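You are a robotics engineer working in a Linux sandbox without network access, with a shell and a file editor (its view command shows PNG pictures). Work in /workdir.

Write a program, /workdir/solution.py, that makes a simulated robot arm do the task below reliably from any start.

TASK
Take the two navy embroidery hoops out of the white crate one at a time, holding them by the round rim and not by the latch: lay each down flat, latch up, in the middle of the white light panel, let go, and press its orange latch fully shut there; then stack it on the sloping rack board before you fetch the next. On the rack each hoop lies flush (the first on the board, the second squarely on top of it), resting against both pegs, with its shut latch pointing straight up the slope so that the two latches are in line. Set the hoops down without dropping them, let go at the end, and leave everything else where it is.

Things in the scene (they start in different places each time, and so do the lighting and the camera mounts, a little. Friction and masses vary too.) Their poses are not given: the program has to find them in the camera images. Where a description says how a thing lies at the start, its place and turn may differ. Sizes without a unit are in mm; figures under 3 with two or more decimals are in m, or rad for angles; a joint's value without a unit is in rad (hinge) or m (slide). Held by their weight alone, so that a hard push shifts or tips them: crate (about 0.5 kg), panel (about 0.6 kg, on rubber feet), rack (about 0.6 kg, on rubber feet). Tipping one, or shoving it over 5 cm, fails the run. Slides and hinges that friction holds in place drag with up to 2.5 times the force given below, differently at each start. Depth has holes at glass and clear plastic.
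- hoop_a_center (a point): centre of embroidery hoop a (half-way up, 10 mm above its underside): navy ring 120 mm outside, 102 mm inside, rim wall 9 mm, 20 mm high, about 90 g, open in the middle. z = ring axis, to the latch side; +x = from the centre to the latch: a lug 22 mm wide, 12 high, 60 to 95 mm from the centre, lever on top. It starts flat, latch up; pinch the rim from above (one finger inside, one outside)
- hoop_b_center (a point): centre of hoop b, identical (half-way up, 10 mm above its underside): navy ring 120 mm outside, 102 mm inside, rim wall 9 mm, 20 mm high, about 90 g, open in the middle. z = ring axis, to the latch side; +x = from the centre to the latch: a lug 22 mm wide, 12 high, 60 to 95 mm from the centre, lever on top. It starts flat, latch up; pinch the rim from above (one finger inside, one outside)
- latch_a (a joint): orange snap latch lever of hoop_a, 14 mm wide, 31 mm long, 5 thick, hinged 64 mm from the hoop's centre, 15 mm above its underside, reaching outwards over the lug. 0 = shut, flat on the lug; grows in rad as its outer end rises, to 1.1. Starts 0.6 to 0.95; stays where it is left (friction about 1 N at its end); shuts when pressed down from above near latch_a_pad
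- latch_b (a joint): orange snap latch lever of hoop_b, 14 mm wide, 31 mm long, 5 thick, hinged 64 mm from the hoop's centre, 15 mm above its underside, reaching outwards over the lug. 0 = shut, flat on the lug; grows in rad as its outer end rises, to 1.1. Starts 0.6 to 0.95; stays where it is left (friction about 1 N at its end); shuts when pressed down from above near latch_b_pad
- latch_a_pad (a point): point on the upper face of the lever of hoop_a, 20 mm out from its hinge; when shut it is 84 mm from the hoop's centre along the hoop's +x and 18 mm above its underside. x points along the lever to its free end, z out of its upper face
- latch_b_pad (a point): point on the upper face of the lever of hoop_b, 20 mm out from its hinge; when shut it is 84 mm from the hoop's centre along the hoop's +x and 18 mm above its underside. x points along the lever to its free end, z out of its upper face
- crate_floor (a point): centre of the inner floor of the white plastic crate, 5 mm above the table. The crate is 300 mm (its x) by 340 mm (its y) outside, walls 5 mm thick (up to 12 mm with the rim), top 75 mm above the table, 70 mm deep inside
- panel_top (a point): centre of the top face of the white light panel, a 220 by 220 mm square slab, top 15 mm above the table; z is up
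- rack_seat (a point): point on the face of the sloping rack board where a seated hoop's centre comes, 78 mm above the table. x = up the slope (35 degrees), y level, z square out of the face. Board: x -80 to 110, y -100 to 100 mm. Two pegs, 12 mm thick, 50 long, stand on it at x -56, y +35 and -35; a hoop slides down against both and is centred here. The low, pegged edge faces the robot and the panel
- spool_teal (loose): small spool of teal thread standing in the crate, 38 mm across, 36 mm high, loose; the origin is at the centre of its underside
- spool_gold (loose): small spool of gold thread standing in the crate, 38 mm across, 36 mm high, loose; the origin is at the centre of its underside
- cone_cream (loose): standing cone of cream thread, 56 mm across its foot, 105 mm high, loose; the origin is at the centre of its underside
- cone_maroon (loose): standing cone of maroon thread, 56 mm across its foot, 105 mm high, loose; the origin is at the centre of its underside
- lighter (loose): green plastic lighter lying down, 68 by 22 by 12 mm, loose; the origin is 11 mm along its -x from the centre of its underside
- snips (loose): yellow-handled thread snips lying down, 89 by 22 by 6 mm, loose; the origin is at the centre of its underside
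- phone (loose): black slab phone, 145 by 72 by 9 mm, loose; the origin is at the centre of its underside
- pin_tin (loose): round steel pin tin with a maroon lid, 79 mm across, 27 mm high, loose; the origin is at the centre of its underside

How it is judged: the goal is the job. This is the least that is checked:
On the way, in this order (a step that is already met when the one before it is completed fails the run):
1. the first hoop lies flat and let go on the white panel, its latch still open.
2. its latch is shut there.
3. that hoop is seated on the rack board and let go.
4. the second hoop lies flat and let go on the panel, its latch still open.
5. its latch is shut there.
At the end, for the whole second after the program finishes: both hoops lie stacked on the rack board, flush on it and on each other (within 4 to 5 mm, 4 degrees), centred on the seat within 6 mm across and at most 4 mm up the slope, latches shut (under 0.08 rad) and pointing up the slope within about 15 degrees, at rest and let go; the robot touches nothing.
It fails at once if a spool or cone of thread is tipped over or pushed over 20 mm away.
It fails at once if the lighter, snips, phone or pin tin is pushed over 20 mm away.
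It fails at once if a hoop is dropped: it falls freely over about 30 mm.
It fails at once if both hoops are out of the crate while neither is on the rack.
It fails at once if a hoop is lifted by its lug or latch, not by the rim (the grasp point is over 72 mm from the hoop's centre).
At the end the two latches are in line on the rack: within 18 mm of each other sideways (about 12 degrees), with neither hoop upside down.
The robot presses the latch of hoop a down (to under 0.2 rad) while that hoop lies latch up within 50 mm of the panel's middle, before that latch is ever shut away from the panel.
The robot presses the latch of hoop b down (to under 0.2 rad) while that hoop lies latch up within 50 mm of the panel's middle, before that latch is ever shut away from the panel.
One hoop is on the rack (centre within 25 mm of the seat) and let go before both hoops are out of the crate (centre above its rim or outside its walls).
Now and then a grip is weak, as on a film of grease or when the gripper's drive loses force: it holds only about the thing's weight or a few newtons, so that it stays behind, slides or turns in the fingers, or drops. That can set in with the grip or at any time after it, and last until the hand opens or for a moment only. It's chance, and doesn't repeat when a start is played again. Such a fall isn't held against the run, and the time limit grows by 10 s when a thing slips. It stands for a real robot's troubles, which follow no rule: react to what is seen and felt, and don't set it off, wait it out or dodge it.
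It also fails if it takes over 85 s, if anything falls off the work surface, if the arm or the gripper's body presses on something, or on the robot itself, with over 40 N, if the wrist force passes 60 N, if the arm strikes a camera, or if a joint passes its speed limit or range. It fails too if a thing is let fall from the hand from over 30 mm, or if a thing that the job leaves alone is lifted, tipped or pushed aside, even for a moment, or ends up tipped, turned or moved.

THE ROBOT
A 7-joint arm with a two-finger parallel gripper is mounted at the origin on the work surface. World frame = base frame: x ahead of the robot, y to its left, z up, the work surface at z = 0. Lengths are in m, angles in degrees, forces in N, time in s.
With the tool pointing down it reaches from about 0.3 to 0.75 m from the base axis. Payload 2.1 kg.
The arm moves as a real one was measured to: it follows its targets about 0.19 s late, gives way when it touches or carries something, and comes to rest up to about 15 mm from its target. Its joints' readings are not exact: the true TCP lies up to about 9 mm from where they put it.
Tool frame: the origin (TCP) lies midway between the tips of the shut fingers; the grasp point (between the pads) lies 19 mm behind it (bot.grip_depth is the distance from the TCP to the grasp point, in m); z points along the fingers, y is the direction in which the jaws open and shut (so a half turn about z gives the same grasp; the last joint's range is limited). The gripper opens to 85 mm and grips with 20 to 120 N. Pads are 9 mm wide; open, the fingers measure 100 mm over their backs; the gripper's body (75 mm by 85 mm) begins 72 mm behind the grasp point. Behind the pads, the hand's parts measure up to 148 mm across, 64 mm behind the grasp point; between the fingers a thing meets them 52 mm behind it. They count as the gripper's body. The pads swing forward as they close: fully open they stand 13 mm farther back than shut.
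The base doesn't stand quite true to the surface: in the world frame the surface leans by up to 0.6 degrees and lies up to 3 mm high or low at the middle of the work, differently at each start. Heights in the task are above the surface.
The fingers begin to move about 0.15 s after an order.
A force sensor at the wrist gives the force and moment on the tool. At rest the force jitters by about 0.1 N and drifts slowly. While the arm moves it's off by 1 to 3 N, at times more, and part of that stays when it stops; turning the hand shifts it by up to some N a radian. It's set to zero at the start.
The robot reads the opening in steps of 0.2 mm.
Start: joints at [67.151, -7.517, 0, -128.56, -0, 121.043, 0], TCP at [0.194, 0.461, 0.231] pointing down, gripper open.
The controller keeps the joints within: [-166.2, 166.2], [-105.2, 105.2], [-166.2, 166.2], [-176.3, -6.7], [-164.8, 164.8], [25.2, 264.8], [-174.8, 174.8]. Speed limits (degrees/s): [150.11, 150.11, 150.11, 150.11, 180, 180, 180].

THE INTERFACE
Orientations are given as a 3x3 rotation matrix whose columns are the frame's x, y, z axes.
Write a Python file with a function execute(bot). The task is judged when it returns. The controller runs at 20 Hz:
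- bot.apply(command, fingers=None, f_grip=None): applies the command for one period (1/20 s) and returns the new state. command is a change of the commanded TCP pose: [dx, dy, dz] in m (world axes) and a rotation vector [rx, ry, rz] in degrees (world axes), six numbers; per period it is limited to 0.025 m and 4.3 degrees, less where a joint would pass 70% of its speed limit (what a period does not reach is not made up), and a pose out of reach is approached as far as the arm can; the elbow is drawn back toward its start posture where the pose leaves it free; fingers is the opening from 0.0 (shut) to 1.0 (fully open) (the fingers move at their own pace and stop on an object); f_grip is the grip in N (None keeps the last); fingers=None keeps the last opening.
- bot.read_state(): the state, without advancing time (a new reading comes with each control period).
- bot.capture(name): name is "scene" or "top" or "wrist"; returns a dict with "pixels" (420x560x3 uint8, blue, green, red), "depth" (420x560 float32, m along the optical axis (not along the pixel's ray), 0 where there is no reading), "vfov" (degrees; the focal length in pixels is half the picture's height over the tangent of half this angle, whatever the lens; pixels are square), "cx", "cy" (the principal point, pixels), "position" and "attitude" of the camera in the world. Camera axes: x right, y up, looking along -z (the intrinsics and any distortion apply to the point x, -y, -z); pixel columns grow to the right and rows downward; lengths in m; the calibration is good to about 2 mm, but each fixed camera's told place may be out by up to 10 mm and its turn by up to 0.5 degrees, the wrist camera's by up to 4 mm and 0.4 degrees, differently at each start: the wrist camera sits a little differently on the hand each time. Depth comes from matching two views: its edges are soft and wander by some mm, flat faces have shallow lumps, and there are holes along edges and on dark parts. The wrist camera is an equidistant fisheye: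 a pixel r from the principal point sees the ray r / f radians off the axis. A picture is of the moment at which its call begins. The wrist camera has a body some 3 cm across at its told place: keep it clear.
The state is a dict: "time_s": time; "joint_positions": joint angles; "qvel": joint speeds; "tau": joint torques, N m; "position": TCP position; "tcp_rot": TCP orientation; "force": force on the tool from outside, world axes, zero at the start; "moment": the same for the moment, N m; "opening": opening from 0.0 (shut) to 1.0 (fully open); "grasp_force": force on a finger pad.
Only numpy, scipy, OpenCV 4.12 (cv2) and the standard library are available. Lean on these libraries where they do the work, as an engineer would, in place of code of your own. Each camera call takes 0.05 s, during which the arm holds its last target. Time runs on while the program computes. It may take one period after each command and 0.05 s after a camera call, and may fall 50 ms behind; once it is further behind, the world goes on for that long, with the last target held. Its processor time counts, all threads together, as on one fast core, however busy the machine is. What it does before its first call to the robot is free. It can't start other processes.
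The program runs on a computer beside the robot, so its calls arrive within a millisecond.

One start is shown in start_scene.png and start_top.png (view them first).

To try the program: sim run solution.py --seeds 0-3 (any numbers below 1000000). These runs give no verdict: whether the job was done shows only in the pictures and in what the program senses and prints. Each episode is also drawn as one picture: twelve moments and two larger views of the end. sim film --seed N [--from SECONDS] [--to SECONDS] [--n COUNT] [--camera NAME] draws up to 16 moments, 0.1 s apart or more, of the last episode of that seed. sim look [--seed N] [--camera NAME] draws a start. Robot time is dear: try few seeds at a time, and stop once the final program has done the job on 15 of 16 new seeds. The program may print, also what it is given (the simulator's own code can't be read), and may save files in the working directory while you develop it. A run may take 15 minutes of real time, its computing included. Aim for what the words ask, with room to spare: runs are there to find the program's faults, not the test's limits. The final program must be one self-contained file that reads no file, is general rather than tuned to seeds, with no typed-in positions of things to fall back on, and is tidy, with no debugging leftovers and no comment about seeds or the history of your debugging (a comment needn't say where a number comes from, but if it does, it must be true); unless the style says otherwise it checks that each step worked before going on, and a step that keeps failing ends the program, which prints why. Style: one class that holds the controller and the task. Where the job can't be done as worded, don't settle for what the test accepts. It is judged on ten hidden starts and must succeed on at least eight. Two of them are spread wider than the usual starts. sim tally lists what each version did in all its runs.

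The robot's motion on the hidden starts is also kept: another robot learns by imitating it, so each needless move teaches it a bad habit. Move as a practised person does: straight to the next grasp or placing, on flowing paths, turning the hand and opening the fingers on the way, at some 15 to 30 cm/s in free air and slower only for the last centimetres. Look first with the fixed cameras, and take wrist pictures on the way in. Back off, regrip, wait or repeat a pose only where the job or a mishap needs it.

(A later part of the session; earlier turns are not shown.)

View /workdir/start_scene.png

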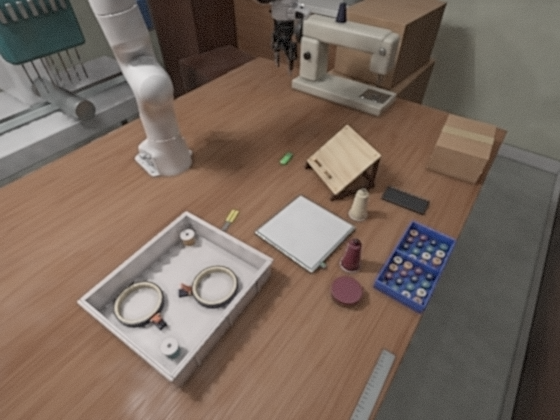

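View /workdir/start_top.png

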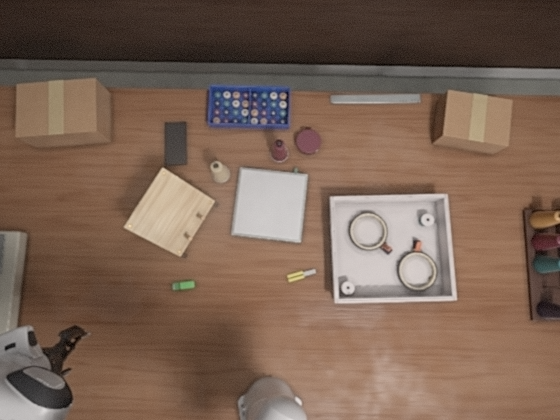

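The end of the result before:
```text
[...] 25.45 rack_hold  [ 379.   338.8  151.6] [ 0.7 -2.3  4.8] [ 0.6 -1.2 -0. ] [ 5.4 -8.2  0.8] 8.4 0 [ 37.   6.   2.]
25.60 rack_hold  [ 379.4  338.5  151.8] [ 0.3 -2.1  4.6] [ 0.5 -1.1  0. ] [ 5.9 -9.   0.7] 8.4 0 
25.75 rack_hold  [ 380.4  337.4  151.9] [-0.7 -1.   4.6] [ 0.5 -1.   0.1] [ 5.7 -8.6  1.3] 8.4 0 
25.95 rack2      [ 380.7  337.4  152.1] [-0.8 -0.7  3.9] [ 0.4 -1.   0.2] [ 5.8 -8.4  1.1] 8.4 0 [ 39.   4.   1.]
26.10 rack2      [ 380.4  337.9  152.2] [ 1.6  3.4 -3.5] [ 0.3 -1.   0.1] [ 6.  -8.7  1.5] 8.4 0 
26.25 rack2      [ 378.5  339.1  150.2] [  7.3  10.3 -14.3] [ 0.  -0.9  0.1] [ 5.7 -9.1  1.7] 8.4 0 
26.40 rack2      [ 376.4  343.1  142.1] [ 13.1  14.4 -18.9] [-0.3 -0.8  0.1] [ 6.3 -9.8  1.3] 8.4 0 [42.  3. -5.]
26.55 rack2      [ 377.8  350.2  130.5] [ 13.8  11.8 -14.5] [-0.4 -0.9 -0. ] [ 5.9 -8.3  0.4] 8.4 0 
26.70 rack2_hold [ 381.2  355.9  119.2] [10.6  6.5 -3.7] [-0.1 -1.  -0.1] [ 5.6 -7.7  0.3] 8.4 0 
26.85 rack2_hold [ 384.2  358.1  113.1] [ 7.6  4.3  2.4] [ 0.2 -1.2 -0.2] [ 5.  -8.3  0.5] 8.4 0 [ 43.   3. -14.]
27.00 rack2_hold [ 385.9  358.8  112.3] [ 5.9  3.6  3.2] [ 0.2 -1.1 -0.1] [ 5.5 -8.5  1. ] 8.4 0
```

View /workdir/a.png

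View /workdir/b.png

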